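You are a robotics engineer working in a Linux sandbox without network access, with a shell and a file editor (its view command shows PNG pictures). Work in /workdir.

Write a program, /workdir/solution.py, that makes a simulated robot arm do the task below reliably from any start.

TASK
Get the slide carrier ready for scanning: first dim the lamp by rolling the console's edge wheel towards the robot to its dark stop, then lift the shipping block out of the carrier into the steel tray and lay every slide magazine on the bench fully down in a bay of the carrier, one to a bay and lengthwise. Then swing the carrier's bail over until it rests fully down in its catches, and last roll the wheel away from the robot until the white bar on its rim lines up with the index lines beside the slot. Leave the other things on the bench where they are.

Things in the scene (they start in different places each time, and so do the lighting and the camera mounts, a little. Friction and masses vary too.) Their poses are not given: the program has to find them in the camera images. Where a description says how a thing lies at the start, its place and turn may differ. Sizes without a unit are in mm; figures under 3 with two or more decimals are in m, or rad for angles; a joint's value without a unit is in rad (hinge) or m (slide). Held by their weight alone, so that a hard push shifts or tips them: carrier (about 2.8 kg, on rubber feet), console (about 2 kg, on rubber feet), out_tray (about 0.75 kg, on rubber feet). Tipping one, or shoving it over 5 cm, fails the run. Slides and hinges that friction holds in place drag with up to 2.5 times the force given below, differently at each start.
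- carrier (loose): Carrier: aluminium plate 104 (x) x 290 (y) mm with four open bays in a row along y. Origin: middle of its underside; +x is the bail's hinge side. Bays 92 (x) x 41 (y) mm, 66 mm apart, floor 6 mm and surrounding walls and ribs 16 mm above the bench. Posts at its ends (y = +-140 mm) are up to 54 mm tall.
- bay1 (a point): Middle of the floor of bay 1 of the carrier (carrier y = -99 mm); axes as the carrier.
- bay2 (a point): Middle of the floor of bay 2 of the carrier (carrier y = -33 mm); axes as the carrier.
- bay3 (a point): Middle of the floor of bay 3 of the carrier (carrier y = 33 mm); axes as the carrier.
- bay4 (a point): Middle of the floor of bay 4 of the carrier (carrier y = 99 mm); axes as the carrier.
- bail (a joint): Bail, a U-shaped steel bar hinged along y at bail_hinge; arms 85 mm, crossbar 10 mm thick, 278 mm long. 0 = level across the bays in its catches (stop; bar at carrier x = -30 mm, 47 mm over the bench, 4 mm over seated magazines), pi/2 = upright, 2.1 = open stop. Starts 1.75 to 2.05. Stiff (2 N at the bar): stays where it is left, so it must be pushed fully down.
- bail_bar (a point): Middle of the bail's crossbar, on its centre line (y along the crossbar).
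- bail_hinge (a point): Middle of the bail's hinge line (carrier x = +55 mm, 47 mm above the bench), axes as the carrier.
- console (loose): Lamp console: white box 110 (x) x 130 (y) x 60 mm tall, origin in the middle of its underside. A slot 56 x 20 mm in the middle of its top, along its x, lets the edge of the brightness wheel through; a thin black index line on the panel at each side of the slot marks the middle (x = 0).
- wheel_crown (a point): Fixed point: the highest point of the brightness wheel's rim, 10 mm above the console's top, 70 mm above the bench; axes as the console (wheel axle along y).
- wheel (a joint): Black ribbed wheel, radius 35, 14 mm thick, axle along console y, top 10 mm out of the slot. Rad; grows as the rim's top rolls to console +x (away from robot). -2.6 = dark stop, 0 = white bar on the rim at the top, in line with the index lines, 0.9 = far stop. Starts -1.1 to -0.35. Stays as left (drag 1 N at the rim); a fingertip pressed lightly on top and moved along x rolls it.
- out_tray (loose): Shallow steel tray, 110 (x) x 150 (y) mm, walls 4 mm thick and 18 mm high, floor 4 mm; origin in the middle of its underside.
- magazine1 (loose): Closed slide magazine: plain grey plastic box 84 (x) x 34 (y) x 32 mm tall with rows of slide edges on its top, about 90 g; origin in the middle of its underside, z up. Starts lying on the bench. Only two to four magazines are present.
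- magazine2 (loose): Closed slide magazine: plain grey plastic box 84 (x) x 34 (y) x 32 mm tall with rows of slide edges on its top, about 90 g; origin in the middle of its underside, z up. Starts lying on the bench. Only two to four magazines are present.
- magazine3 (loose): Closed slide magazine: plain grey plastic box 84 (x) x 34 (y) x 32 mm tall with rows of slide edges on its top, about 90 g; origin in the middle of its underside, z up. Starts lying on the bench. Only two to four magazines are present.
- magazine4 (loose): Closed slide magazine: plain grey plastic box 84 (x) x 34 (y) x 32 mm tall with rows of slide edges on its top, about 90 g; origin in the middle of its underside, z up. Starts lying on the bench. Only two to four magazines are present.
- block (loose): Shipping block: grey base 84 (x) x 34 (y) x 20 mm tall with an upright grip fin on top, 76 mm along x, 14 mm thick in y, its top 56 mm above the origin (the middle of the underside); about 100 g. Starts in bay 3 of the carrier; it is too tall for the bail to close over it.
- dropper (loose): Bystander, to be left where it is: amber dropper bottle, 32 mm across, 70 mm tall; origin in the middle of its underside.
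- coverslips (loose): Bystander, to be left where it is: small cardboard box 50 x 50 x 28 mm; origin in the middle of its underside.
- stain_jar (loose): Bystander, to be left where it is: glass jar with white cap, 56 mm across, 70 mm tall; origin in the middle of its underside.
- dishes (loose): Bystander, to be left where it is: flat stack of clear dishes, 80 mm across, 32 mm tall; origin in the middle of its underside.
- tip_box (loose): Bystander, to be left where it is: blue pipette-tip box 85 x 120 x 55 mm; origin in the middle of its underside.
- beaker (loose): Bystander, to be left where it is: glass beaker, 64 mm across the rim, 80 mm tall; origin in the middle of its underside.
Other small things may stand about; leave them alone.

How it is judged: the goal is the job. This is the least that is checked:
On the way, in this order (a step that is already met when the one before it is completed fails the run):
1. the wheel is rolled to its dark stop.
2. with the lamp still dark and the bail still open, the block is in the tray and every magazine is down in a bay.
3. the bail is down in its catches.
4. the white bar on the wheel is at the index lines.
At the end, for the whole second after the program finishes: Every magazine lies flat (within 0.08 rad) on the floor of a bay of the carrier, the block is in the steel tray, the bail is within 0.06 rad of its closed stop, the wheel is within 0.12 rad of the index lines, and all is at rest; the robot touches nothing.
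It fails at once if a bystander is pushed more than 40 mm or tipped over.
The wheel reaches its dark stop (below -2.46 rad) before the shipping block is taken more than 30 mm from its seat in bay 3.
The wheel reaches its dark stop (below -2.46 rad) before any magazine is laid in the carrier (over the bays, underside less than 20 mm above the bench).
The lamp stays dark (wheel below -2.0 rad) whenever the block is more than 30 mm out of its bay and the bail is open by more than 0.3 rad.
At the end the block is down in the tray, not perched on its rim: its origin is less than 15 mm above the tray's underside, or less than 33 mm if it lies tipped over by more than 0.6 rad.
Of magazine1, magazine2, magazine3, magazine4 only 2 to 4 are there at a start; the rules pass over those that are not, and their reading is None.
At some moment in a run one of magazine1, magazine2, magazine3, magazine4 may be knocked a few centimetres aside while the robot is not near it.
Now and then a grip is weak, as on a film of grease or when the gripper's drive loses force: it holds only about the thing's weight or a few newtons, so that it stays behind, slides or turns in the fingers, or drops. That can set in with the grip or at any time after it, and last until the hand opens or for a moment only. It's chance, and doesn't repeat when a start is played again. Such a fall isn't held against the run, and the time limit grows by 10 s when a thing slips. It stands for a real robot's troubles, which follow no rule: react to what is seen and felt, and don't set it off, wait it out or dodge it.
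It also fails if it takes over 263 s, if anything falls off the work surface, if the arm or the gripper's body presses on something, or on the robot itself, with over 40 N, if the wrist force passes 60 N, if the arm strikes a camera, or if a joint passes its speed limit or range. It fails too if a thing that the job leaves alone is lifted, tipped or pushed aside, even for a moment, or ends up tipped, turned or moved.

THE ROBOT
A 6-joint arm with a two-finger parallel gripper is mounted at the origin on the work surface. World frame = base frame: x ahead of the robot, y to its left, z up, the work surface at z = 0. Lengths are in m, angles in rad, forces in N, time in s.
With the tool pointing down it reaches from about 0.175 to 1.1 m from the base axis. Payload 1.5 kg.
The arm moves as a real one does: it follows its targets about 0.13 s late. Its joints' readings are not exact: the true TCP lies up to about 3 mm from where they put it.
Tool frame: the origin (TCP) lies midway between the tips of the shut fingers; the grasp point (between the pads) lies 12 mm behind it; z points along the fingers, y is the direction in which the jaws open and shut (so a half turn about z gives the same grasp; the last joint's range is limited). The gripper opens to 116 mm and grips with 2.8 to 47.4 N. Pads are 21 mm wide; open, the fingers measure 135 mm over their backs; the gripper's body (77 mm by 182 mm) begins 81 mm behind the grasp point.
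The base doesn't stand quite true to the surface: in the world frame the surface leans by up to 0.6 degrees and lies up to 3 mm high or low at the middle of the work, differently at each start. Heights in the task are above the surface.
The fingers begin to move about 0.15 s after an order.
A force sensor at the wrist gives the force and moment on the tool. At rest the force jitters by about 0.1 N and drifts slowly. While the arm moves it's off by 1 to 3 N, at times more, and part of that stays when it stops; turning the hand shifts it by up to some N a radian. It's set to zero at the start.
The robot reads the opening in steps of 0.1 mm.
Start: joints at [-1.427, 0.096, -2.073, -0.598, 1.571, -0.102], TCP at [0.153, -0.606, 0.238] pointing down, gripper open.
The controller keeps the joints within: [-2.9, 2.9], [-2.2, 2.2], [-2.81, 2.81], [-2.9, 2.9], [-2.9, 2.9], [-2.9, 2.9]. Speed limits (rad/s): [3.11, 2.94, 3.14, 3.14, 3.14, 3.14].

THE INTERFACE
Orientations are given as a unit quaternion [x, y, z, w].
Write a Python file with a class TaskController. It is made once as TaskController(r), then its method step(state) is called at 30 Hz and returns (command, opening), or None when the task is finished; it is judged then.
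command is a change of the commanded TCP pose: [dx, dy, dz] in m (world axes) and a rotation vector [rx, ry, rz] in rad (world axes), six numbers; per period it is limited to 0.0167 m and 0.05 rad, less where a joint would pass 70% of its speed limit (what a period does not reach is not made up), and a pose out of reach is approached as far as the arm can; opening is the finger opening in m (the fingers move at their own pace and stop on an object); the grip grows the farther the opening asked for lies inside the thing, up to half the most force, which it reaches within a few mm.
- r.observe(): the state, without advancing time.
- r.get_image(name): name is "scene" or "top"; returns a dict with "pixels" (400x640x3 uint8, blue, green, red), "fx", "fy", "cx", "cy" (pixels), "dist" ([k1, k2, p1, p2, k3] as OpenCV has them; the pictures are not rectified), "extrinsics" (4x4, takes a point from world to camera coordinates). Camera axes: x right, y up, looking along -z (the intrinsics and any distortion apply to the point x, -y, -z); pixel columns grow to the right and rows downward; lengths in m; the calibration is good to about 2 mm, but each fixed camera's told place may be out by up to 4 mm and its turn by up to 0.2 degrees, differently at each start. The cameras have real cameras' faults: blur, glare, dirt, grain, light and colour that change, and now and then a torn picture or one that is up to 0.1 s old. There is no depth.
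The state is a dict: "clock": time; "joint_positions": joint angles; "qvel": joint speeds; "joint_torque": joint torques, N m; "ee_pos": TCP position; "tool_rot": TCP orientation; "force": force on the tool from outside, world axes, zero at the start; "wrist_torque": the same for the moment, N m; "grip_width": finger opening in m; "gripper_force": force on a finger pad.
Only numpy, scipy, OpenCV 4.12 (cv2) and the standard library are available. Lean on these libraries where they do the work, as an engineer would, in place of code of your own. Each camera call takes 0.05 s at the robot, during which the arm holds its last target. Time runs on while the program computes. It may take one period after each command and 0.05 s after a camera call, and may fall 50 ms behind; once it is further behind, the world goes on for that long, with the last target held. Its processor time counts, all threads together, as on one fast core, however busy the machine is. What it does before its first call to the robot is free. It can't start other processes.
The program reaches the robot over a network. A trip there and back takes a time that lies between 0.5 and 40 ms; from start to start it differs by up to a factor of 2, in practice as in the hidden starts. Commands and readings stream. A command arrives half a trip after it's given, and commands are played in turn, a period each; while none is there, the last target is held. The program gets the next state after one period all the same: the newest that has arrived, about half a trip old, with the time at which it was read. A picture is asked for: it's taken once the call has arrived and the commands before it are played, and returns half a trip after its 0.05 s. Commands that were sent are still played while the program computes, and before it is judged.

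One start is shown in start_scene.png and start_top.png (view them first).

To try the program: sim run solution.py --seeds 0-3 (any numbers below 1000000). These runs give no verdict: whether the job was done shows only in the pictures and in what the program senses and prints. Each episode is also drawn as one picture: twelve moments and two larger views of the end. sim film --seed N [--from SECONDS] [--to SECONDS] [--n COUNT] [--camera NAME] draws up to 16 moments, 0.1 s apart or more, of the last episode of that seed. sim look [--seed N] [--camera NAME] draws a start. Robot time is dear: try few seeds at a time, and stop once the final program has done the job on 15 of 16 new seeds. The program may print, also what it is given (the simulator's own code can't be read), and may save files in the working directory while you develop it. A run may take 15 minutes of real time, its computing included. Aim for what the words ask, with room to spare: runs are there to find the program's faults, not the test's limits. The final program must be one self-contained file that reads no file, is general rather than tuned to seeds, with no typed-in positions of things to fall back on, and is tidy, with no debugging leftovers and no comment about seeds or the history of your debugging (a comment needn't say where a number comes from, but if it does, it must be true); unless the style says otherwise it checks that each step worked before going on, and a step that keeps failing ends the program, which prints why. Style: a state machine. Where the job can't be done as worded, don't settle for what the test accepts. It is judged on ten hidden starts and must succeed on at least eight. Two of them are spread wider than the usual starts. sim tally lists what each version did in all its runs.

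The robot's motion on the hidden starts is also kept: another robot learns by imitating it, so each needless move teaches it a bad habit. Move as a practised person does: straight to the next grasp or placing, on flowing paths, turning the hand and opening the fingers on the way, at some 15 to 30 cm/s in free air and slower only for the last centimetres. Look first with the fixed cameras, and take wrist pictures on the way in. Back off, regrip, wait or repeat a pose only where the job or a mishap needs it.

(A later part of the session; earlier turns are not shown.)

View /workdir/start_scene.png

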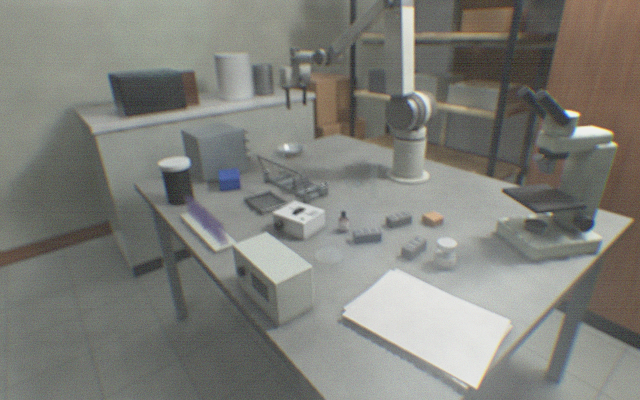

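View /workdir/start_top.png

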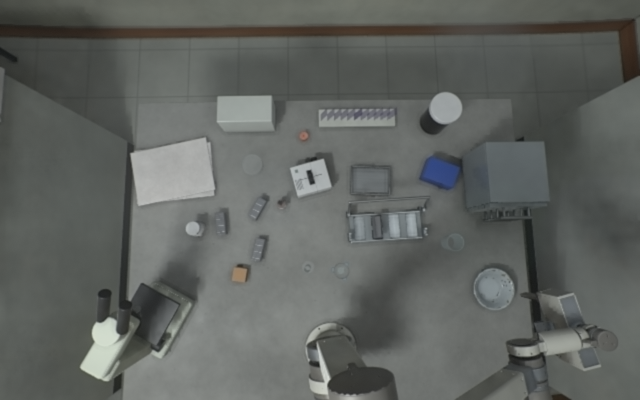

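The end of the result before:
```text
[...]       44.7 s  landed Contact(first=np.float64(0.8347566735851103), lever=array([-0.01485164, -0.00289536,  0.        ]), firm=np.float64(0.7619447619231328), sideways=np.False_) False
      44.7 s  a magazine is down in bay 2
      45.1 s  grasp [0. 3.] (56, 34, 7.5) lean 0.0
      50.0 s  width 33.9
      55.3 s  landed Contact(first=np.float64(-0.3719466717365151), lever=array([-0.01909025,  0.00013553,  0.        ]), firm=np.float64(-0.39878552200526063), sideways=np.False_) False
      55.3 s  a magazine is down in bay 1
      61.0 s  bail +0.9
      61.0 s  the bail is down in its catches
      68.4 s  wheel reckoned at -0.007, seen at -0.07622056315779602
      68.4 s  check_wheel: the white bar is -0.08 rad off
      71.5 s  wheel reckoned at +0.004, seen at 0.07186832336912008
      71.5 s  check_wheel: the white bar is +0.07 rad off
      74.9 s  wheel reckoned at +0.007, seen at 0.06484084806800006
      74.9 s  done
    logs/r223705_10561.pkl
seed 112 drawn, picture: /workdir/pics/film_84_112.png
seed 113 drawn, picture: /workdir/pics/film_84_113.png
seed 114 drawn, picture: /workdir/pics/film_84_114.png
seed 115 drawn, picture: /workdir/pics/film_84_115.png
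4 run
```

```bash
cd /workdir && export OMP_NUM_THREADS=1 OPENBLAS_NUM_THREADS=1; cat show.py wh.py; cat > pk.py <<'E'
import pickle,sys,numpy as np
for f in sys.argv[1:]:
    d=pickle.load(open(f,'rb')); L=d['log']; F=np.array([np.linalg.norm(l['F']) for l in L]); print(f)
    i=0
    while i<len(L):
        if F[i]>14:
            j=i+np.argmax(F[i:i+15]); print('  %.1f %s %.1f'%(L[j]['clock'],L[j]['tag'],F[j]),L[j]['F'].round(1)); i+=20
        i+=1
E
python3 pk.py logs/r223684_10558.pkl logs/r223699_10559.pkl logs/r223702_10560.pkl logs/r223705_10561.pkl
```

View /workdir/pics/film_84_114.png

```text
import pickle,sys,glob,os,numpy as np
np.set_printoptions(precision=1,suppress=True,linewidth=220)
def last(n=0): return sorted(glob.glob('/workdir/logs/r*.pkl'),key=os.path.getmtime)[-1-n]
if __name__=='__main__':
  f=sys.argv[1]; d=pickle.load(open(last(int(f)) if f.isdigit() else f,'rb')); a,b,n=float(sys.argv[2]),float(sys.argv[3]),int(sys.argv[4])
  print(d['plane']*1e3,d['errors']*1e3,[p*[1e3,1e3,100] for p in d['poses']])
  for l in [l for l in d['log'] if a<=l['clock']<=b][::n]: print('%.2f'%l['clock'],l['tag'],l['cp']*[1e3,1e3,1e3,100,100],(l['ee_pos']-l['cp'][:3])*1e3,l['F'],l['wrist_torque']*100,'%.0f %.1f %.1f'%(l['w']*1e3,l['grip_width']*1e3,l['gripper_force']))
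from solution import *
import pickle,sys
for f in sys.argv[1:]:
    d=pickle.load(open(f,'rb')); c=d['poses'][0]; R=turn(c[2]); print(f); L=d['log']
    on=[l['tag'].endswith('/stroke') for l in L]; i=0
    while i<len(L):
        if on[i]:
            j=i
            while on[j]: j+=1
            rows=[]
            for l in L[i-4:j+12:2]:
                u=((l['ee_pos'][:2]-c[:2])@R[:2,:2]/MM); a=rim_contact(u[0])[0]; F=l['F']@R
                h=d['plane'][0]+(l['ee_pos'][:2]-[.5,0])@d['plane'][1:]
                rows.append([u[0],-(F[0]*np.cos(a)-F[2]*np.sin(a)),F[2],(l['ee_pos'][2]-h)*1e3])
            for n,x in zip(('u','drag','up','z'),np.array(rows).T): print('%5s'%n,' '.join('%5.1f'%v for v in x))
            print(); i=j
        i+=1
logs/r223684_10558.pkl
  6.5 dim_lamp/stroke 16.7 [ 4.6  0.1 16. ]
  9.3 dim_lamp/stroke 19.1 [ 5.4 -6.4 17.2]
  25.7 place_magazine/place_magazine/lower/travel/ease_off/wait 16.5 [-3.1  0.8 16.2]
  34.7 place_magazine/place_magazine/lower/travel/ease_off/wait 18.6 [-3.4  1.4 18.2]
  44.8 place_magazine/place_magazine/lower/travel/ease_off/wait 18.5 [-3.2  2.  18.1]
  50.4 press_bail/travel/ease_off/wait 24.4 [-9.4  4.3 22.1]
  53.5 set_wheel/stroke 22.0 [-8.3 -0.1 20.4]
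  56.3 set_wheel/stroke 24.1 [-8.3  6.5 21.7]
logs/r223699_10559.pkl
  6.8 dim_lamp/stroke 15.3 [ 5.6  0.5 14.2]
  9.6 dim_lamp/stroke 17.2 [ 4.6  0.8 16.5]
  25.2 place_magazine/place_magazine/lower/travel/ease_off/wait 40.3 [-20.4   7.2  34. ]
  33.8 place_magazine/place_magazine/lower/travel/ease_off/wait 17.5 [-3.3  1.2 17.1]
  43.9 place_magazine/place_magazine/lower/travel/ease_off/wait 21.7 [-3.8  2.5 21.3]
  55.6 place_magazine/place_magazine/lower/travel/ease_off/wait 23.6 [-3.6  2.3 23.2]
  62.2 press_bail/travel/ease_off/wait 20.9 [-6.3  3.3 19.6]
  65.4 set_wheel/stroke 23.0 [-8.3 -1.6 21.4]
  67.9 set_wheel/stroke 20.9 [-10.5  -1.   18. ]
logs/r223702_10560.pkl
  6.7 dim_lamp/stroke 14.9 [ 2.3 -3.8 14.3]
  9.4 dim_lamp/stroke 17.4 [ 5.7  2.9 16.2]
  25.5 place_magazine/place_magazine/lower/travel/ease_off/wait 31.0 [-8.6  2.7 29.7]
  36.9 shift_magazine/lower/travel/ease_off/wait 17.0 [-3.6 -0.7 16.6]
  48.0 place_magazine/place_magazine/lower/travel/ease_off/wait 27.7 [-7.6  2.3 26.6]
  50.1 place_magazine/place_magazine/lower/travel/ease_off/wait 42.1 [-15.7  11.3  37.4]
  61.0 place_magazine/place_magazine/lower/travel/ease_off/wait 28.5 [-8.4  7.  26.3]
  67.6 press_bail/travel/ease_off/wait 20.6 [-4.5  3.5 19.8]
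  70.9 set_wheel/stroke 23.7 [-8.  -9.4 20.2]
  73.7 set_wheel/stroke 29.1 [-11.1  -9.7  25.1]
logs/r223705_10561.pkl
  6.5 dim_lamp/stroke 16.7 [ 5.8  4.3 15.1]
  9.3 dim_lamp/stroke 16.5 [ 4.5  6.7 14.4]
  25.8 place_magazine/place_magazine/release/fingers_still 59.3 [-16.6  36.3  43.8]
  34.8 place_magazine/place_magazine/lower/travel/ease_off/wait 19.8 [-3.8  1.4 19.4]
  44.6 place_magazine/place_magazine/lower/travel/ease_off/wait 20.0 [-3.8  2.  19.6]
  61.0 press_bail/travel/ease_off/wait 24.1 [-11.8   6.2  20.1]
  64.0 set_wheel/stroke 25.2 [-9.8 -9.  21.4]
  66.8 set_wheel/stroke 31.8 [-11.6 -11.4  27.4]
```

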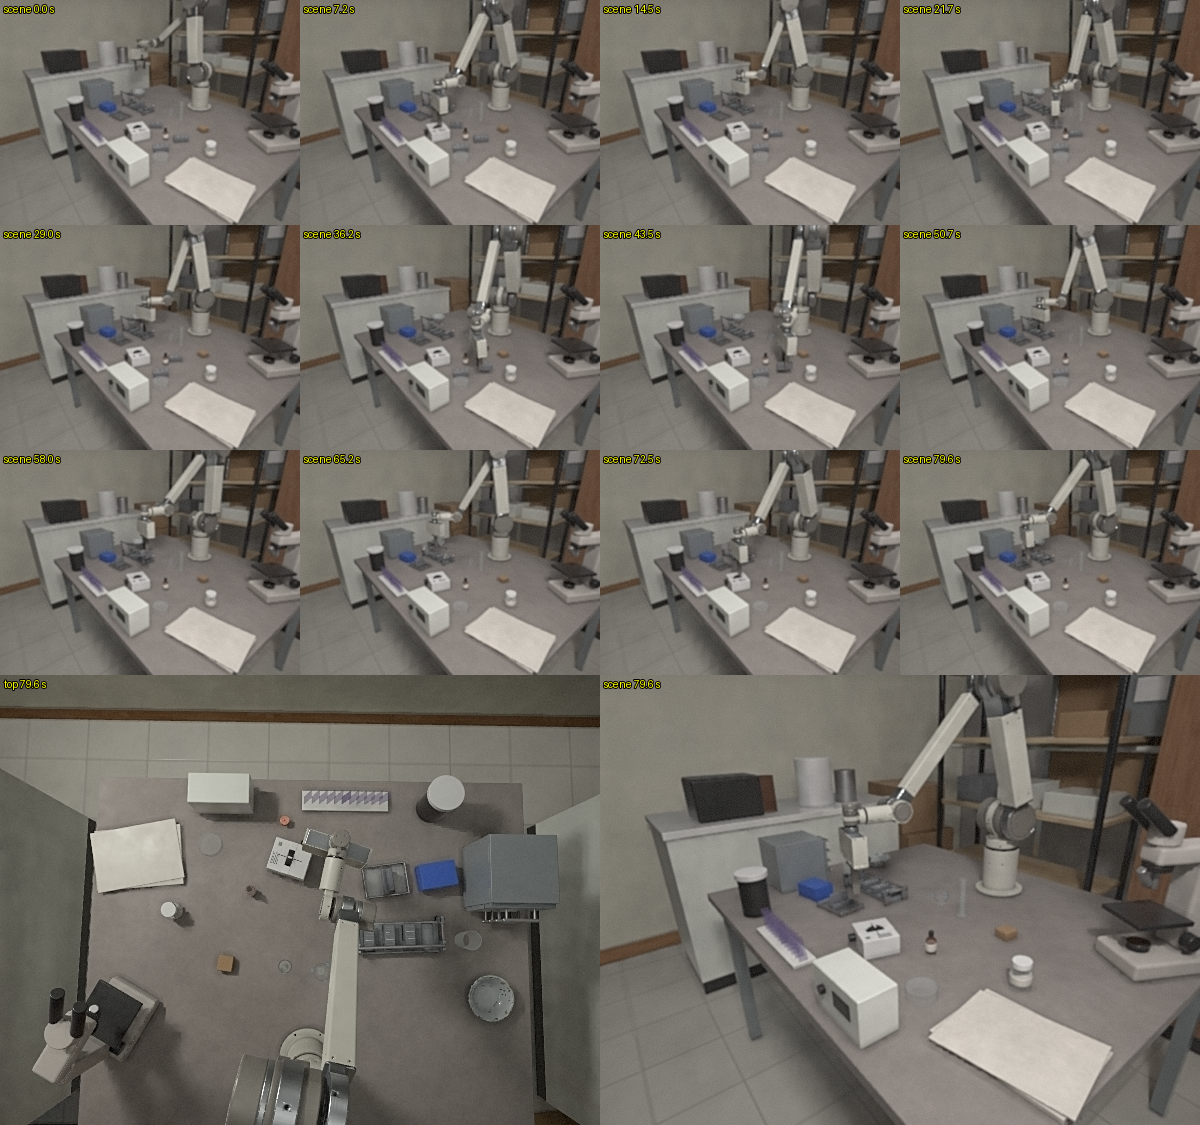

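```bash
cd /workdir && export OMP_NUM_THREADS=1 OPENBLAS_NUM_THREADS=1; python3 show.py logs/r223705_10561.pkl 24.5 26.3 1 | cut -c 1-200| sed 's/place_magazine\///g'; python3 show.py logs/r223699_10559.pkl 24.8 25.5 1| sed 's/place_magazine\///g'; python3 show.py logs/r223702_10560.pkl 24.7 27.6 1| sed 's/place_magazine\///g'
```

```text
[-3.2 -3.6 -3.5] [[ 0.1 -0.1 -0.8  0.4 -0.5 -0.8]
 [-0.4  3.9 -1.6 -3.3 -1.2  0.1]] [array([630. ,  91. , -18.7]), array([ 492.8, -227.5,    7.4]), array([ 667.7, -117.4,    4.2]), array([611.1, 332.6, -44.5]), array([431. , 126.7,  36.4]), array([36
24.50 lower/travel [ 484.3 -129.1   25.3    7.4    0. ] [ 0.  -0.6  3.4] [-0.   0.2  0.2] [ 2.1 -2.7 -1.3] 25 33.9 15.0
24.53 lower/travel [ 484.3 -129.1   24.8    7.4    0. ] [ 0.  -0.6  3.4] [-0.2  0.2 -0. ] [ 0.6 -1.8 -0.1] 25 33.9 15.0
24.57 lower/travel [ 484.3 -129.1   24.2    7.4    0. ] [-0.1 -0.6  3.3] [-0.   0.  -0.1] [ 1.2 -0.8  0.3] 25 33.9 15.0
24.60 lower/travel [ 484.3 -129.1   23.7    7.4    0. ] [-0.1 -0.6  3.3] [-0.2  0.1 -0.1] [ 0.1 -1.5  0.8] 25 33.9 15.0
24.63 lower/travel [ 484.3 -129.1   23.2    7.4    0. ] [-0.2 -0.5  3.3] [ 0.1 -0.  -0.1] [ 0.9 -2.8 -1.4] 25 33.9 15.0
24.67 lower/travel [ 484.3 -129.1   22.6    7.4    0. ] [-0.2 -0.5  3.2] [-0.1  0.  -0.2] [ 0.2 -1.3 -0.5] 25 33.9 15.0
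24.70 lower/travel [ 484.3 -129.1   22.1    7.4    0. ] [-0.3 -0.5  3.2] [-0.2  0.  -0. ] [ 1.5 -1.7 -1.2] 25 33.9 15.0
24.73 lower/travel [ 484.3 -129.1   21.6    7.4    0. ] [-0.3 -0.5  3.1] [0.  0.2 0.1] [ 2.2 -1.  -1.6] 25 33.9 15.0
24.77 lower/travel [ 484.3 -129.1   21.1    7.4    0. ] [-0.4 -0.4  3.1] [ 0.  -0.  -0.1] [ 0.8 -2.7  1.1] 25 33.9 15.0
24.80 lower/travel [ 484.3 -129.1   20.5    7.4    0. ] [-0.4 -0.4  3.1] [-0.1 -0.  -0.2] [ 1.9 -2.2 -1.2] 25 33.9 15.0
24.83 lower/travel [ 484.3 -129.1   20.     7.4    0. ] [-0.5 -0.4  3.1] [0.1 0.1 0. ] [-0.1 -2.4 -1.9] 25 33.9 15.0
24.87 lower/travel [ 484.3 -129.1   19.5    7.4    0. ] [-0.5 -0.4  3. ] [ 0.1 -0.1  0. ] [ 1.1 -1.8 -0.8] 25 33.9 15.0
24.90 lower/travel [ 484.3 -129.1   18.9    7.4    0. ] [-0.6 -0.4  3. ] [-0.  -0.1  0.1] [ 0.2 -1.9 -0.6] 25 33.9 15.0
24.93 lower/travel [ 484.3 -129.1   18.4    7.4    0. ] [-0.6 -0.4  3. ] [-0.  -0.1  0.2] [ 1.1 -2.3 -0.1] 25 33.9 15.0
24.97 lower/travel [ 484.3 -129.1   17.9    7.4    0. ] [-0.7 -0.3  2.9] [-0.1 -0.2  0. ] [ 0.6 -0.2  0.3] 25 33.9 15.0
25.00 lower/travel [ 484.3 -129.1   17.4    7.4    0. ] [-0.7 -0.3  2.9] [-0.2 -0.   0.1] [ 3.2 -1.4 -0.1] 25 33.9 15.0
25.03 lower/travel [ 484.3 -129.1   16.8    7.4    0. ] [-0.8 -0.2  2.9] [-0.3  0.   0.7] [3.  0.5 0.2] 25 33.9 15.0
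25.07 lower/travel [ 484.3 -129.1   16.3    7.4    0. ] [-0.7 -0.2  3. ] [-0.2  0.3  1.9] [ 9.1  1.2 -0.3] 25 33.9 15.0
25.10 lower/travel [ 484.3 -129.1   15.8    7.4    0. ] [-0.7 -0.2  3. ] [-0.   0.5  2.2] [ 7.9 -1.7  0.1] 25 33.9 15.0
25.13 lower/travel [ 484.3 -129.1   15.4    7.4    0. ] [-0.7 -0.2  2.9] [0.1 0.2 2. ] [ 2.3 -0.8  0.3] 25 33.9 15.0
25.17 lower/travel [ 484.3 -129.1   15.     7.4    0. ] [-0.8 -0.2  2.7] [ 0.1 -0.4  1.9] [-8.1 -3.7 -1.9] 25 33.9 15.0
25.20 lower/travel [ 484.3 -129.1   14.7    7.4    0. ] [-0.8 -0.2  2.5] [ 0.  -0.7  2. ] [-11.5  -5.    0. ] 25 33.9 15.0
25.23 lower/travel [ 484.3 -129.1   14.7    7.4    0. ] [-0.9 -0.1  1.9] [ 0.  -0.5  2.4] [-12.3  -4.6   0.1] 25 33.9 15.0
25.27 lower/travel [ 484.3 -129.1   14.7    7.4    0. ] [-1.  -0.1  1.4] [ 0.  -0.5  2.2] [-12.9  -5.8  -0.3] 25 33.9 15.0
25.30 lower/travel [ 484.3 -129.1   14.7    7.4    0. ] [-1.1 -0.1  0.9] [ 0.2 -0.5  2.2] [-12.5  -6.   -0.8] 25 33.9 15.0
25.33 lower/travel [ 484.3 -129.1   14.7    7.4    0. ] [-1.3 -0.   0.5] [ 0.3 -0.5  2. ] [-11.7  -7.6  -0.2] 25 33.9 15.0
25.37 lower/travel [ 484.3 -129.1   14.7    7.4    0. ] [-1.3 -0.   0.2] [-0.2 -0.1  4.2] [-11.5   4.1  -0.8] 25 33.9 16.2
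25.40 release/wait [ 484.3 -129.1   14.7    7.4    0. ] [-1.2 -0.   0.2] [-0.4  0.2  4.9] [-6.4  9.2 -1. ] 48 33.9 15.6
25.43 release/wait [ 484.3 -129.1   14.7    7.4    0. ] [-1.1 -0.1  0.2] [-0.1  0.1  3.8] [-4.7  4.4 -0.7] 48 33.9 15.0
25.47 release/wait [ 484.3 -129.1   14.7    7.4    0. ] [-1.2 -0.   0.2] [-0.2  0.   3.7] [-6.6  5.6 -2.1] 48 33.9 15.0
25.50 release [ 484.3 -129.1   14.7    7.4    0. ] [-1.2 -0.1  0.2] [-0.1  0.2  3.7] [-6.   5.6 -0.2] 48 33.9 15.0
25.68 release/fingers_still [ 484.3 -129.1   14.7    7.4    0. ] [-0.   3.5  0.2] [-13.5  31.3  39.5] [595.2 286.  -23.7] 48 44.8 19.3
25.72 release/fingers_still [ 484.3 -129.1   14.7    7.4    0. ] [0.1 3.8 0.3] [-16.8  35.4  43.5] [671.  355.3 -30.6] 48 46.1 21.5
25.75 release/fingers_still [ 484.3 -129.1   14.7    7.4    0. ] [0.2 4.  0.3] [-16.6  36.3  43.8] [682.7 352.8 -29.7] 48 46.8 21.7
25.78 release/fingers_still [ 484.3 -129.1   14.7    7.4    0. ] [0.2 4.  0.3] [-13.9  34.8  41.4] [662.1 296.1 -24.3] 48 47.3 20.5
25.82 pick_magazine/take/travel [ 484.3 -129.1   15.4    7.4    0. ] [ 0.3  4.  -0.4] [-14.2  35.4  42.3] [673.1 306.4 -25. ] 48 47.4 20.9
25.85 pick_magazine/take/travel [ 484.3 -129.1   16.8    7.4    0. ] [ 0.3  4.1 -1.8] [-14.7  35.8  43. ] [681.7 317.5 -28. ] 48 47.5 21.3
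25.88 pick_magazine/take/travel [ 484.3 -129.1   19.1    7.4    0. ] [ 0.3  4.1 -4.1] [-15.   36.1  43.4] [684.6 323.  -27.1] 48 47.5 21.4
25.92 pick_magazine/take/travel [ 484.3 -129.1   22.4    7.4    0. ] [ 0.3  4.1 -7.4] [-15.2  36.3  43.6] [686.5 325.4 -26. ] 48 47.5 21.5
25.95 pick_magazine/take/travel [ 484.3 -129.1   26.5    7.4    0. ] [  0.2   4.  -11.4] [-4.  32.6 23.2] [535.7  82.8  -8.1] 48 47.7 12.7
25.98 pick_magazine/take/travel [ 484.3 -129.1   31.4    7.4    0. ] [ -0.8   0.6 -15.8] [-1.1 -0.7  0.2] [-8.5 10.5 -0.7] 48 47.8 0.0
26.02 pick_magazine/take/travel [ 484.3 -129.1   37.3    7.4    0. ] [ -1.    0.5 -20.9] [ 0.7 -0.1  0.6] [ 0.6 -6.  -0.6] 48 48.0 0.0
26.05 pick_magazine/take/travel [ 484.3 -128.8   44.     7.4    0. ] [ -1.4   0.5 -26.2] [ 0.1 -0.1 -0.3] [-1.2 -3.6 -0.6] 48 48.0 0.0
26.08 pick_magazine/take/travel [ 484.1 -127.8   51.2    7.4    0. ] [ -1.5  -0.4 -30.8] [-0.   0.2 -0.5] [ 0.4  0.  -0.1] 48 48.0 0.0
26.12 pick_magazine/take/travel [ 483.7 -126.1   57.9    7.4    0. ] [ -1.2  -2.1 -33.5] [-0.4 -0.2 -0.2] [-0.1 -1.7 -0.8] 48 48.0 0.0
26.15 pick_magazine/take/travel [ 483.2 -123.7   64.     7.5    0. ] [ -0.4  -4.6 -34.5] [ 0.   0.4 -0.3] [-0.4 -2.4  0.4] 48 48.0 0.0
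26.18 pick_magazine/take/travel [ 482.6 -120.5   69.5    7.5    0. ] [  0.6  -8.  -33.9] [-0.4  0.8  0.1] [ 0.6 -1.8 -1.5] 48 48.0 0.0
26.22 pick_magazine/take/travel [ 481.7 -116.3   74.5    7.7    0. ] [  2.  -12.3 -32. ] [-0.2  0.3  0.3] [ 0.5 -1.1  0.1] 48 48.0 0.0
26.25 pick_magazine/take/travel [ 480.7 -111.5   78.7    7.8    0. ] [  3.5 -17.2 -28.8] [ 0.2 -0.   0.2] [-4.9 -1.7 -0.8] 56 48.0 0.0
26.28 pick_magazine/take/travel [ 479.6 -106.    82.1    8.     0. ] [  5.4 -22.1 -24.7] [ 0.2 -0.8  0.7] [-5.7 -1.8  0.3] 56 48.0 0.0
[-0.5 -1.9  2.5] [[-1.1  0.2 -1.5  1.1 -1.5 -2.2]
 [ 2.1  0.6 -2.3  0.7  0.6 -0.6]] [array([623.1, 110. ,   7.3]), array([ 414.3, -224.9,    2.7]), array([ 649.8, -190.2,    7.1]), array([ 416.9, -323.8,    2.7]), array([484.9, 261.1, -57.7]), array([407. , 202.7,  21.8]), array([479.6,   0.9,   1.8])]
24.81 lower/travel [ 411.9 -125.9   25.1    2.7  -20. ] [ 0.1 -0.5  3.3] [-0.  -0.1  0.1] [ 0.3 16.8 -3.5] 25 33.9 23.7
24.84 lower/travel [ 411.9 -125.9   24.5    2.7  -20. ] [ 0.1 -0.5  3.3] [ 0.  -0.1  0.1] [ 0.7 15.5 -2.7] 25 33.9 23.7
24.88 lower/travel [ 411.9 -125.9   24.     2.7  -20. ] [ 0.1 -0.5  3.3] [ 0.2 -0.1  0. ] [-0.1 15.6 -2.4] 25 33.9 23.7
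24.91 lower/travel [ 411.9 -125.9   23.5    2.7  -20. ] [ 0.1 -0.5  3.3] [ 0.  -0.1 -0.2] [ 0.8 16.2 -3.3] 25 33.9 23.7
24.94 lower/travel [ 411.9 -125.9   22.9    2.7  -20. ] [ 0.1 -0.5  3.3] [ 0.1 -0.3 -0.1] [ 0.1 17.5 -2.7] 25 33.9 23.7
24.98 lower/travel [ 411.9 -125.9   22.4    2.7  -20. ] [ 0.1 -0.5  3.3] [ 0.   0.2 -0.1] [-0.  15.9 -2.4] 25 33.9 23.7
25.01 lower/travel [ 411.9 -125.9   21.9    2.7  -20. ] [ 0.1 -0.5  3.3] [ 0.1  0.  -0.1] [ 1.1 17.3 -3.2] 25 33.9 23.7
25.04 lower/travel [ 411.9 -125.9   21.4    2.7  -20. ] [ 0.1 -0.5  3.3] [0.  0.1 0.6] [ 2.2 14.9 -2.5] 25 33.9 23.7
25.07 lower/travel [ 411.9 -125.9   20.8    2.7  -20. ] [ 0.5 -0.7  3.7] [-1.7  0.8  8.8] [24.2 30.8  1. ] 25 33.9 23.7
25.11 lower/travel/ease_off/wait [ 411.9 -125.9   26.1    2.7  -20. ] [ 1.  -0.9 -1.5] [-3.3  1.1 13.1] [45.8 58.3  5.8] 25 33.9 23.7
25.14 lower/travel/ease_off/wait [ 411.9 -125.9   26.1    2.7  -20. ] [ 1.2 -1.  -1.6] [-17.8   5.7  30.6] [154.4 276.7  27.6] 25 33.9 23.7
25.18 lower/travel/ease_off/wait [ 411.9 -125.9   26.1    2.7  -20. ] [ 1.3 -1.  -1.7] [-20.4   7.2  34. ] [178.  309.7  40.2] 25 33.9 23.7
25.21 release/wait [ 411.9 -125.9   24.4    2.7  -20. ] [ 1.3 -1.   0. ] [-13.8   5.4  17.7] [130.4 237.1  33.8] 48 33.9 23.7
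25.24 release/wait [ 411.9 -125.9   24.4    2.7  -20. ] [ 1.1 -0.9  0.1] [-1.8 -0.1  2.7] [ 5.  47.8 -0.2] 48 33.9 23.7
25.27 release/wait [ 411.9 -125.9   24.4    2.7  -20. ] [ 1.  -0.8  0.3] [-0.7  0.5 -0.4] [ 4.4 23.8 -4.6] 48 33.9 23.7
25.31 release [ 411.9 -125.9   24.4    2.7  -20. ] [ 1.1 -0.9  0.7] [-0.4  0.1  0.2] [ 0.7 24.5 -3.2] 48 33.9 23.7
25.50 release/fingers_still [ 411.9 -125.9   24.4    2.7  -20. ] [ 0.7 -0.7  0.3] [ 0.  -0.   0.6] [ 1.3 14.9 -4.4] 48 45.5 0.0
[-4.5  2.9 -4.6] [[ 0.6  3.6 -0.7 -1.6  1.6 -0.6]
 [ 0.7  0.3 -4.6  0.7 -0.6 -0.8]] [array([656. ,  68.8, -29.6]), array([ 399.1, -302.9,    5. ]), array([ 590.7, -266.9,   14.6]), array([496.8,  52.5,   5. ]), array([500. , 279.9, -55.9]), array([ 400.7, -335.8,    5. ])]
24.72 lower/travel [ 393.6 -203.9   30.9    5.     0. ] [ 0.8 -0.7  4.9] [ 0.2 -0.1  0.2] [-0.2 -0.5  0. ] 25 33.9 23.7
24.75 lower/travel [ 393.6 -203.9   30.3    5.     0. ] [ 0.7 -0.7  4.6] [ 0.2 -0.  -0.1] [ 1.  -0.4 -1.3] 25 33.9 23.7
24.78 lower/travel [ 393.6 -203.9   29.7    5.     0. ] [ 0.6 -0.8  4.3] [ 0.3 -0.2  0.1] [ 0.3 -1.1 -0.3] 25 33.9 23.7
24.82 lower/travel [ 393.6 -203.9   29.2    5.     0. ] [ 0.5 -0.8  4.1] [-0.   0.   0.2] [-0.  -2.4 -1.6] 25 33.9 23.7
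24.85 lower/travel [ 393.6 -203.9   28.7    5.     0. ] [ 0.4 -0.8  3.9] [0.  0.1 0.1] [ 0.8 -0.5  0.1] 25 33.9 23.7
24.88 lower/travel [ 393.6 -203.9   28.1    5.     0. ] [ 0.4 -0.7  3.8] [-0.2  0.2  0.2] [ 0.4 -0.9  0.1] 25 33.9 23.7
24.92 lower/travel [ 393.6 -203.9   27.6    5.     0. ] [ 0.3 -0.7  3.7] [-0.2  0.2  0.1] [ 0.9 -0.9 -1.4] 25 33.9 23.7
24.95 lower/travel [ 393.6 -203.9   27.1    5.     0. ] [ 0.3 -0.7  3.6] [0. 0. 0.] [ 0.1 -0.8 -0.3] 25 33.9 23.7
24.98 lower/travel [ 393.6 -203.9   26.5    5.     0. ] [ 0.2 -0.7  3.6] [ 0.1 -0.1  0.2] [ 1.4 -1.6  0.8] 25 33.9 23.7
25.02 lower/travel [ 393.6 -203.9   26.     5.     0. ] [ 0.2 -0.7  3.6] [-0.1 -0.   0.2] [ 0.8  0.3 -0.1] 25 33.9 23.7
25.05 lower/travel [ 393.6 -203.9   25.5    5.     0. ] [ 0.3 -0.7  3.7] [-1.   0.3  4.6] [ 6.6 -1.3  0.3] 25 33.9 23.7
25.08 lower/travel [ 393.6 -203.9   24.9    5.     0. ] [ 0.6 -1.   3.9] [-1.8  0.7  7.9] [12.3  5.2  1.9] 25 33.9 23.7
25.12 lower/travel [ 393.6 -203.9   24.4    5.     0. ] [ 0.8 -1.1  4.2] [-1.9  0.2  8.2] [4.2 5.6 2.4] 25 33.9 23.7
25.15 lower/travel [ 393.6 -203.9   23.9    5.     0. ] [ 0.9 -1.2  4.3] [-1.8  0.   8.3] [-0.7  6.1 -0.5] 25 33.9 23.7
25.18 lower/travel [ 393.6 -203.9   23.3    5.     0. ] [ 0.8 -1.2  4.3] [-2.  -0.1  8.3] [-3.8 10.2 -0.4] 25 33.9 23.7
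25.22 lower/travel [ 393.6 -203.9   22.8    5.     0. ] [ 0.7 -1.1  4.3] [-2.2 -0.1  8.4] [-7.1 13.8 -2.2] 25 33.9 23.7
25.25 lower/travel [ 393.6 -203.9   22.3    5.     0. ] [ 0.7 -1.1  4.3] [-2.5 -0.1  8.5] [-6.8 17.9 -2.1] 25 33.9 23.7
25.28 lower/travel [ 393.6 -203.9   21.7    5.     0. ] [ 0.6 -1.1  4.3] [-2.6  0.1  8.7] [-6.2 21.3 -2.8] 25 33.9 23.7
25.32 lower/travel [ 393.6 -203.9   21.2    5.     0. ] [ 0.5 -1.1  4.2] [-2.7  0.1  8.6] [-6.8 23.2 -3.9] 25 33.9 23.7
25.35 lower/travel [ 393.6 -203.9   20.7    5.     0. ] [ 0.5 -1.   4.2] [-2.9 -0.3  8.9] [-8.6 24.3 -2.8] 25 33.9 23.7
25.38 lower/travel [ 393.6 -203.9   20.2    5.     0. ] [ 0.4 -1.   4.2] [-3.2 -0.5  8.7] [-8.1 28.8 -0.7] 25 33.9 23.7
25.42 lower/travel/ease_off/wait [ 393.6 -203.9   25.4    5.     0. ] [ 0.5 -1.1 -1.5] [-7.5  2.3 22.3] [ 48.5 118.7   2.7] 25 33.9 23.7
25.45 lower/travel/ease_off/wait [ 393.6 -203.9   25.4    5.     0. ] [ 1.  -1.4 -1.5] [-8.1  2.7 25.7] [ 53.6 138.3   1.6] 25 33.9 23.7
25.48 lower/travel/ease_off/wait [ 393.6 -203.9   25.4    5.     0. ] [ 1.3 -1.7 -1.5] [-8.6  2.7 29.7] [ 61.2 154.1   3.3] 25 33.9 23.7
25.52 lower/travel [ 393.6 -203.9   24.5    5.     0. ] [ 1.3 -1.7 -0.5] [-5.5  0.6 17.2] [18.4 92.2  0.3] 25 33.9 23.7
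25.55 lower/travel [ 393.6 -203.9   25.     5.     0. ] [ 1.2 -1.5 -0.7] [ 0.8 -1.   4.6] [-19.8 -31.   -2.4] 25 33.9 23.7
25.58 lower/travel [ 393.6 -203.9   25.7    5.     0. ] [ 0.8 -1.2 -1.4] [ 0.1 -0.1  3.2] [ -6.9 -22.1  -3.6] 25 33.9 23.7
25.62 lower/travel [ 393.5 -203.9   26.3    5.     0. ] [ 0.7 -1.1 -1.9] [ 0.1 -0.   2.1] [ -6.  -14.9  -2.4] 25 33.9 23.7
25.65 lower/travel [ 393.3 -203.8   26.9    5.     0. ] [ 0.7 -0.9 -2.5] [ 0.2 -0.1  1.9] [ -8.1 -17.1  -2.2] 25 33.9 23.7
25.68 lower/travel [ 393.  -203.8   27.4    5.     0. ] [ 0.8 -0.9 -2.9] [ 0.4 -0.   1.8] [ -9.1 -16.9  -1.1] 25 33.9 23.7
25.72 lower/travel [ 392.6 -203.7   27.8    5.     0. ] [ 0.9 -0.7 -3.1] [-0.1 -0.   0.6] [-4.4 -8.1 -1. ] 25 33.9 23.7
25.75 lower/travel [ 392.1 -203.6   27.9    5.     0. ] [ 1.1 -0.6 -3. ] [-0.1  0.1 -0.9] [ 1.4 -0.2 -2.1] 25 33.9 23.7
25.78 lower/travel [ 391.6 -203.5   28.     5.     0. ] [ 1.5 -0.6 -2.5] [-0.   0.  -0.5] [-1.7 -2.3 -1.8] 25 33.9 23.7
25.82 lower/travel [ 391.1 -203.4   27.9    5.     0. ] [ 2.  -0.6 -1.6] [-0.  -0.  -0.8] [-0.3 -3.4 -0.1] 25 33.9 23.7
25.85 lower/travel [ 390.7 -203.4   27.6    5.     0. ] [ 2.3 -0.8 -0.5] [ 0.2 -0.  -0.5] [-0.8 -2.7 -1.9] 25 33.9 23.7
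25.88 lower/travel [ 390.3 -203.3   27.3    5.     0. ] [ 2.4 -0.9  0.5] [ 0.1 -0.  -0.4] [ 0.2 -1.8 -1.3] 25 33.9 23.7
25.92 lower/travel [ 390.1 -203.3   26.8    5.     0. ] [ 2.3 -0.9  1.4] [-0.  -0.2 -0.3] [ 0.4 -2.2  0.9] 25 33.9 23.7
25.95 lower/travel [ 389.9 -203.2   26.3    5.     0. ] [ 2.  -0.9  2.2] [-0.2 -0.2 -0. ] [ 0.6 -2.8  0.5] 25 33.9 23.7
25.98 lower/travel [ 389.8 -203.2   25.8    5.     0. ] [ 1.5 -0.8  2.6] [-0.2  0.  -0.2] [-0.6 -1.6 -0.9] 25 33.9 23.7
26.02 lower/travel [ 389.7 -203.2   25.3    5.     0. ] [ 0.9 -0.6  2.8] [-0.1 -0.1 -0.6] [ 1.7  0.8 -0.6] 25 33.9 23.7
26.05 lower/travel [ 389.6 -203.2   24.8    5.     0. ] [ 0.4 -0.4  3.1] [-0.  -0.1 -0.2] [-0.6 -2.6 -1.2] 25 33.9 23.7
26.08 lower/travel [ 389.6 -203.2   24.3    5.     0. ] [ 0.  -0.3  3.4] [ 0.1 -0.1 -0.3] [ 1.3 -2.  -0.9] 25 33.9 23.7
26.12 lower/travel [ 389.6 -203.2   23.7    5.     0. ] [-0.2 -0.2  3.8] [-0.   0.  -0.3] [ 0.7  0.5 -0.4] 25 33.9 23.7
26.15 lower/travel [ 389.6 -203.2   23.2    5.     0. ] [-0.2 -0.3  4.2] [ 0.   0.2 -0.3] [ 1.  -1.3 -0.7] 25 33.9 23.7
26.18 lower/travel [ 389.6 -203.2   22.7    5.     0. ] [ 0.  -0.5  4.7] [-0.2  0.  -0. ] [-0.2 -3.  -0.3] 25 33.9 23.7
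26.22 lower/travel [ 389.6 -203.2   22.2    5.     0. ] [ 0.2 -0.7  4.9] [0.2 0.  0.2] [-0.4 -3.3 -1. ] 25 33.9 23.7
26.25 lower/travel [ 389.6 -203.2   21.7    5.     0. ] [ 0.3 -0.7  4.8] [ 0.2 -0.  -0.1] [ 0.4 -4.2  0.6] 25 33.9 23.7
26.28 lower/travel [ 389.6 -203.2   21.1    5.     0. ] [ 0.2 -0.6  4.6] [ 0.1  0.1 -0.3] [ 0.1 -3.  -0.1] 25 33.9 23.7
26.32 lower/travel [ 389.6 -203.2   20.6    5.     0. ] [ 0.1 -0.5  4.3] [ 0.1  0.1 -0.2] [-1.  -2.  -0.8] 25 33.9 23.7
26.35 lower/travel [ 389.6 -203.2   20.1    5.     0. ] [-0.1 -0.4  4. ] [ 0.   0.1 -0.4] [ 0.  -2.9 -0.5] 25 33.9 23.7
26.38 lower/travel [ 389.6 -203.2   19.6    5.     0. ] [-0.1 -0.4  3.9] [0.3 1.7 7. ] [30.9 16.4 -5.8] 25 33.9 23.7
26.42 lower/travel/ease_off/wait [ 389.6 -203.2   24.5    5.     0. ] [ 0.2 -0.4 -1.5] [0.3 2.3 9.5] [44.8 20.5 -8.1] 25 33.9 23.7
26.45 lower/travel/ease_off/wait [ 389.6 -203.2   24.5    5.     0. ] [ 0.5 -0.5 -1.9] [ 1.5  2.  10.1] [36.3 -5.  -4.8] 25 33.9 23.7
26.48 lower/travel/ease_off/wait [ 389.6 -203.2   24.5    5.     0. ] [ 0.6 -0.6 -2.2] [ 2.4  0.4 10. ] [  1.5 -20.4  -0.1] 25 33.9 23.7
26.52 lower/travel [ 389.6 -203.2   22.8    5.     0. ] [ 0.5 -0.6 -0.4] [0.1 0.3 7.2] [ 1.9 22.6 -1.4] 25 33.9 23.7
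26.55 lower/travel [ 389.6 -203.2   23.2    5.     0. ] [ 0.5 -0.6 -0.6] [-0.4 -0.4  2.1] [-11.2  14.5   0.4] 25 33.9 23.7
26.58 lower/travel [ 389.6 -203.2   23.8    5.     0. ] [ 0.2 -0.4 -1.1] [-0.2  0.3 -0.1] [ 1.4  0.9 -0.3] 25 33.9 23.7
26.62 lower/travel [ 389.7 -203.1   24.4    5.     0. ] [-0.1 -0.3 -1.6] [ 0.1  0.1 -0.2] [-2.  -1.7 -0.8] 25 33.9 23.7
26.65 lower/travel [ 389.8 -203.    25.     5.     0. ] [-0.3 -0.3 -2.2] [ 0.1 -0.  -0.2] [-1.3 -2.4 -0.5] 25 33.9 23.7
26.68 lower/travel [ 390.  -202.9   25.5    5.     0. ] [-0.7 -0.3 -2.8] [ 0.  -0.1 -0. ] [ 0.7 -2.6  0.6] 25 33.9 23.7
26.72 lower/travel [ 390.3 -202.6   25.8    5.     0. ] [-1.2 -0.4 -3. ] [-0.1 -0.1 -0.3] [ 0.2 -1.5 -1. ] 25 33.9 23.7
26.75 lower/travel [ 390.7 -202.4   26.1    5.     0. ] [-1.6 -0.6 -3. ] [-0.  -0.1 -0.4] [ 0.5 -1.9 -0.7] 25 33.9 23.7
26.78 lower/travel [ 391.1 -202.1   26.3    5.     0. ] [-2.  -0.9 -2.6] [-0.2  0.1 -0.3] [ 0.2 -1.4 -0.1] 25 33.9 23.7
26.82 lower/travel [ 391.5 -201.8   26.3    5.     0. ] [-2.3 -1.3 -2. ] [ 0.   0.2 -0.2] [ 0.6 -1.4 -1.9] 25 33.9 23.7
26.85 lower/travel [ 391.9 -201.5   26.3    5.     0. ] [-2.6 -1.7 -1.2] [0.  0.1 0.2] [ 0.3 -2.5 -2.3] 25 33.9 23.7
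26.88 lower/travel [ 392.3 -201.2   26.1    5.     0. ] [-2.8 -2.1 -0.4] [ 0.1 -0.1  0.2] [-1.2 -2.5  0.4] 25 33.9 23.7
26.92 lower/travel [ 392.6 -200.9   25.7    5.     0. ] [-3.1 -2.4  0.4] [-0.1 -0.   0. ] [-0.  -1.9 -0.5] 25 33.9 23.7
26.95 lower/travel [ 392.9 -200.7   25.4    5.     0. ] [-3.3 -2.7  1. ] [-0.1 -0.4  0.1] [-3.5 -0.4  0.3] 25 33.9 23.7
26.98 lower/travel [ 393.1 -200.6   24.9    5.     0. ] [-3.4 -2.6  1.5] [-0.1  0.  -0.2] [-3.7 -0.5 -1. ] 25 33.9 23.7
27.02 lower/travel [ 393.2 -200.5   24.4    5.     0. ] [-3.4 -2.4  2. ] [-0.2  0.1 -0.2] [-0.8  0.9 -1.2] 25 33.9 23.7
27.05 lower/travel [ 393.3 -200.4   23.9    5.     0. ] [-3.3 -2.1  2.5] [-0.1 -0.1 -0. ] [-0.  -2.  -0.6] 25 33.9 23.7
27.08 lower/travel [ 393.4 -200.3   23.3    5.     0. ] [-3.2 -1.6  3. ] [ 0.1 -0.  -0.2] [-0.3 -2.7 -0.5] 25 33.9 23.7
27.12 lower/travel [ 393.4 -200.3   22.8    5.     0. ] [-3.  -1.2  3.5] [0.2 0.1 0.2] [-0.8 -3.7 -0.7] 25 33.9 23.7
27.15 lower/travel [ 393.4 -200.3   22.3    5.     0. ] [-2.9 -0.7  3.7] [ 0.8  0.1 -0.3] [-9.9 -9.3  4.2] 25 33.9 23.7
27.18 lower/travel [ 393.5 -200.3   21.8    5.     0. ] [-3.1 -0.6  3.8] [ 0.2 -3.7  0.4] [-87.7 -10.8  10.2] 25 33.9 23.7
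27.22 lower/travel/ease_off/wait [ 390.3 -202.3   25.1    5.     0. ] [ 0.2  1.5 -0.1] [-0.5 -4.   0.3] [-89.   12.8  12.3] 25 33.9 23.7
27.25 lower/travel/ease_off/wait [ 390.3 -202.3   25.1    5.     0. ] [ 0.7  1.5 -0.6] [-0.4 -3.   0.3] [-71.9   8.3   9.7] 25 33.9 23.7
27.28 lower/travel/ease_off/wait [ 390.3 -202.3   25.1    5.     0. ] [ 0.9  1.5 -1.2] [ 0.5 -2.2  0.1] [-49.9  -6.9   6. ] 25 33.9 23.7
27.32 release/wait [ 390.3 -202.3   23.8    5.     0. ] [0.9 1.5 0. ] [ 0.1 -2.8 -0.6] [-65.4  -2.3   8.9] 54 33.9 23.7
27.35 release/wait [ 390.3 -202.3   23.8    5.     0. ] [0.9 1.5 0. ] [ 0.3 -1.9 -0.8] [-49.2  -8.1   4.9] 54 33.9 23.7
27.38 release/wait [ 390.3 -202.3   23.8    5.     0. ] [1.  1.5 0.2] [ 0.1 -0.5 -0.2] [-15.5  -2.5   1.5] 54 33.9 23.7
27.42 release/wait [ 390.3 -202.3   23.8    5.     0. ] [1.  1.5 0.2] [ 0.2 -0.8 -0.2] [-17.4  -7.9  -4.8] 54 33.9 23.7
27.45 release/wait [ 390.3 -202.3   23.8    5.     0. ] [1.  1.5 0.2] [ 0.3 -1.  -0.4] [-24.4  -7.6  -4.9] 54 33.9 23.7
27.48 release/wait [ 390.3 -202.3   23.8    5.     0. ] [1.  1.5 0.2] [0.  0.5 0.8] [ 1.5 -3.2 -0.6] 54 34.3 0.0
27.52 release/wait [ 390.3 -202.3   23.8    5.     0. ] [1.  1.5 0.2] [0.1 0.1 1. ] [ 1.8 -3.6 -1.2] 54 36.7 0.0
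27.55 release/fingers_still [ 390.3 -202.3   23.8    5.     0. ] [1.  1.3 0.2] [0.1 0.2 0.9] [ 2.6 -3.3 -0.7] 54 40.0 0.0
27.58 release/fingers_still [ 390.3 -202.3   23.8    5.     0. ] [0.9 1.2 0.2] [0.1 0.  1. ] [ 1.1 -1.6 -0.8] 54 43.9 0.0
```

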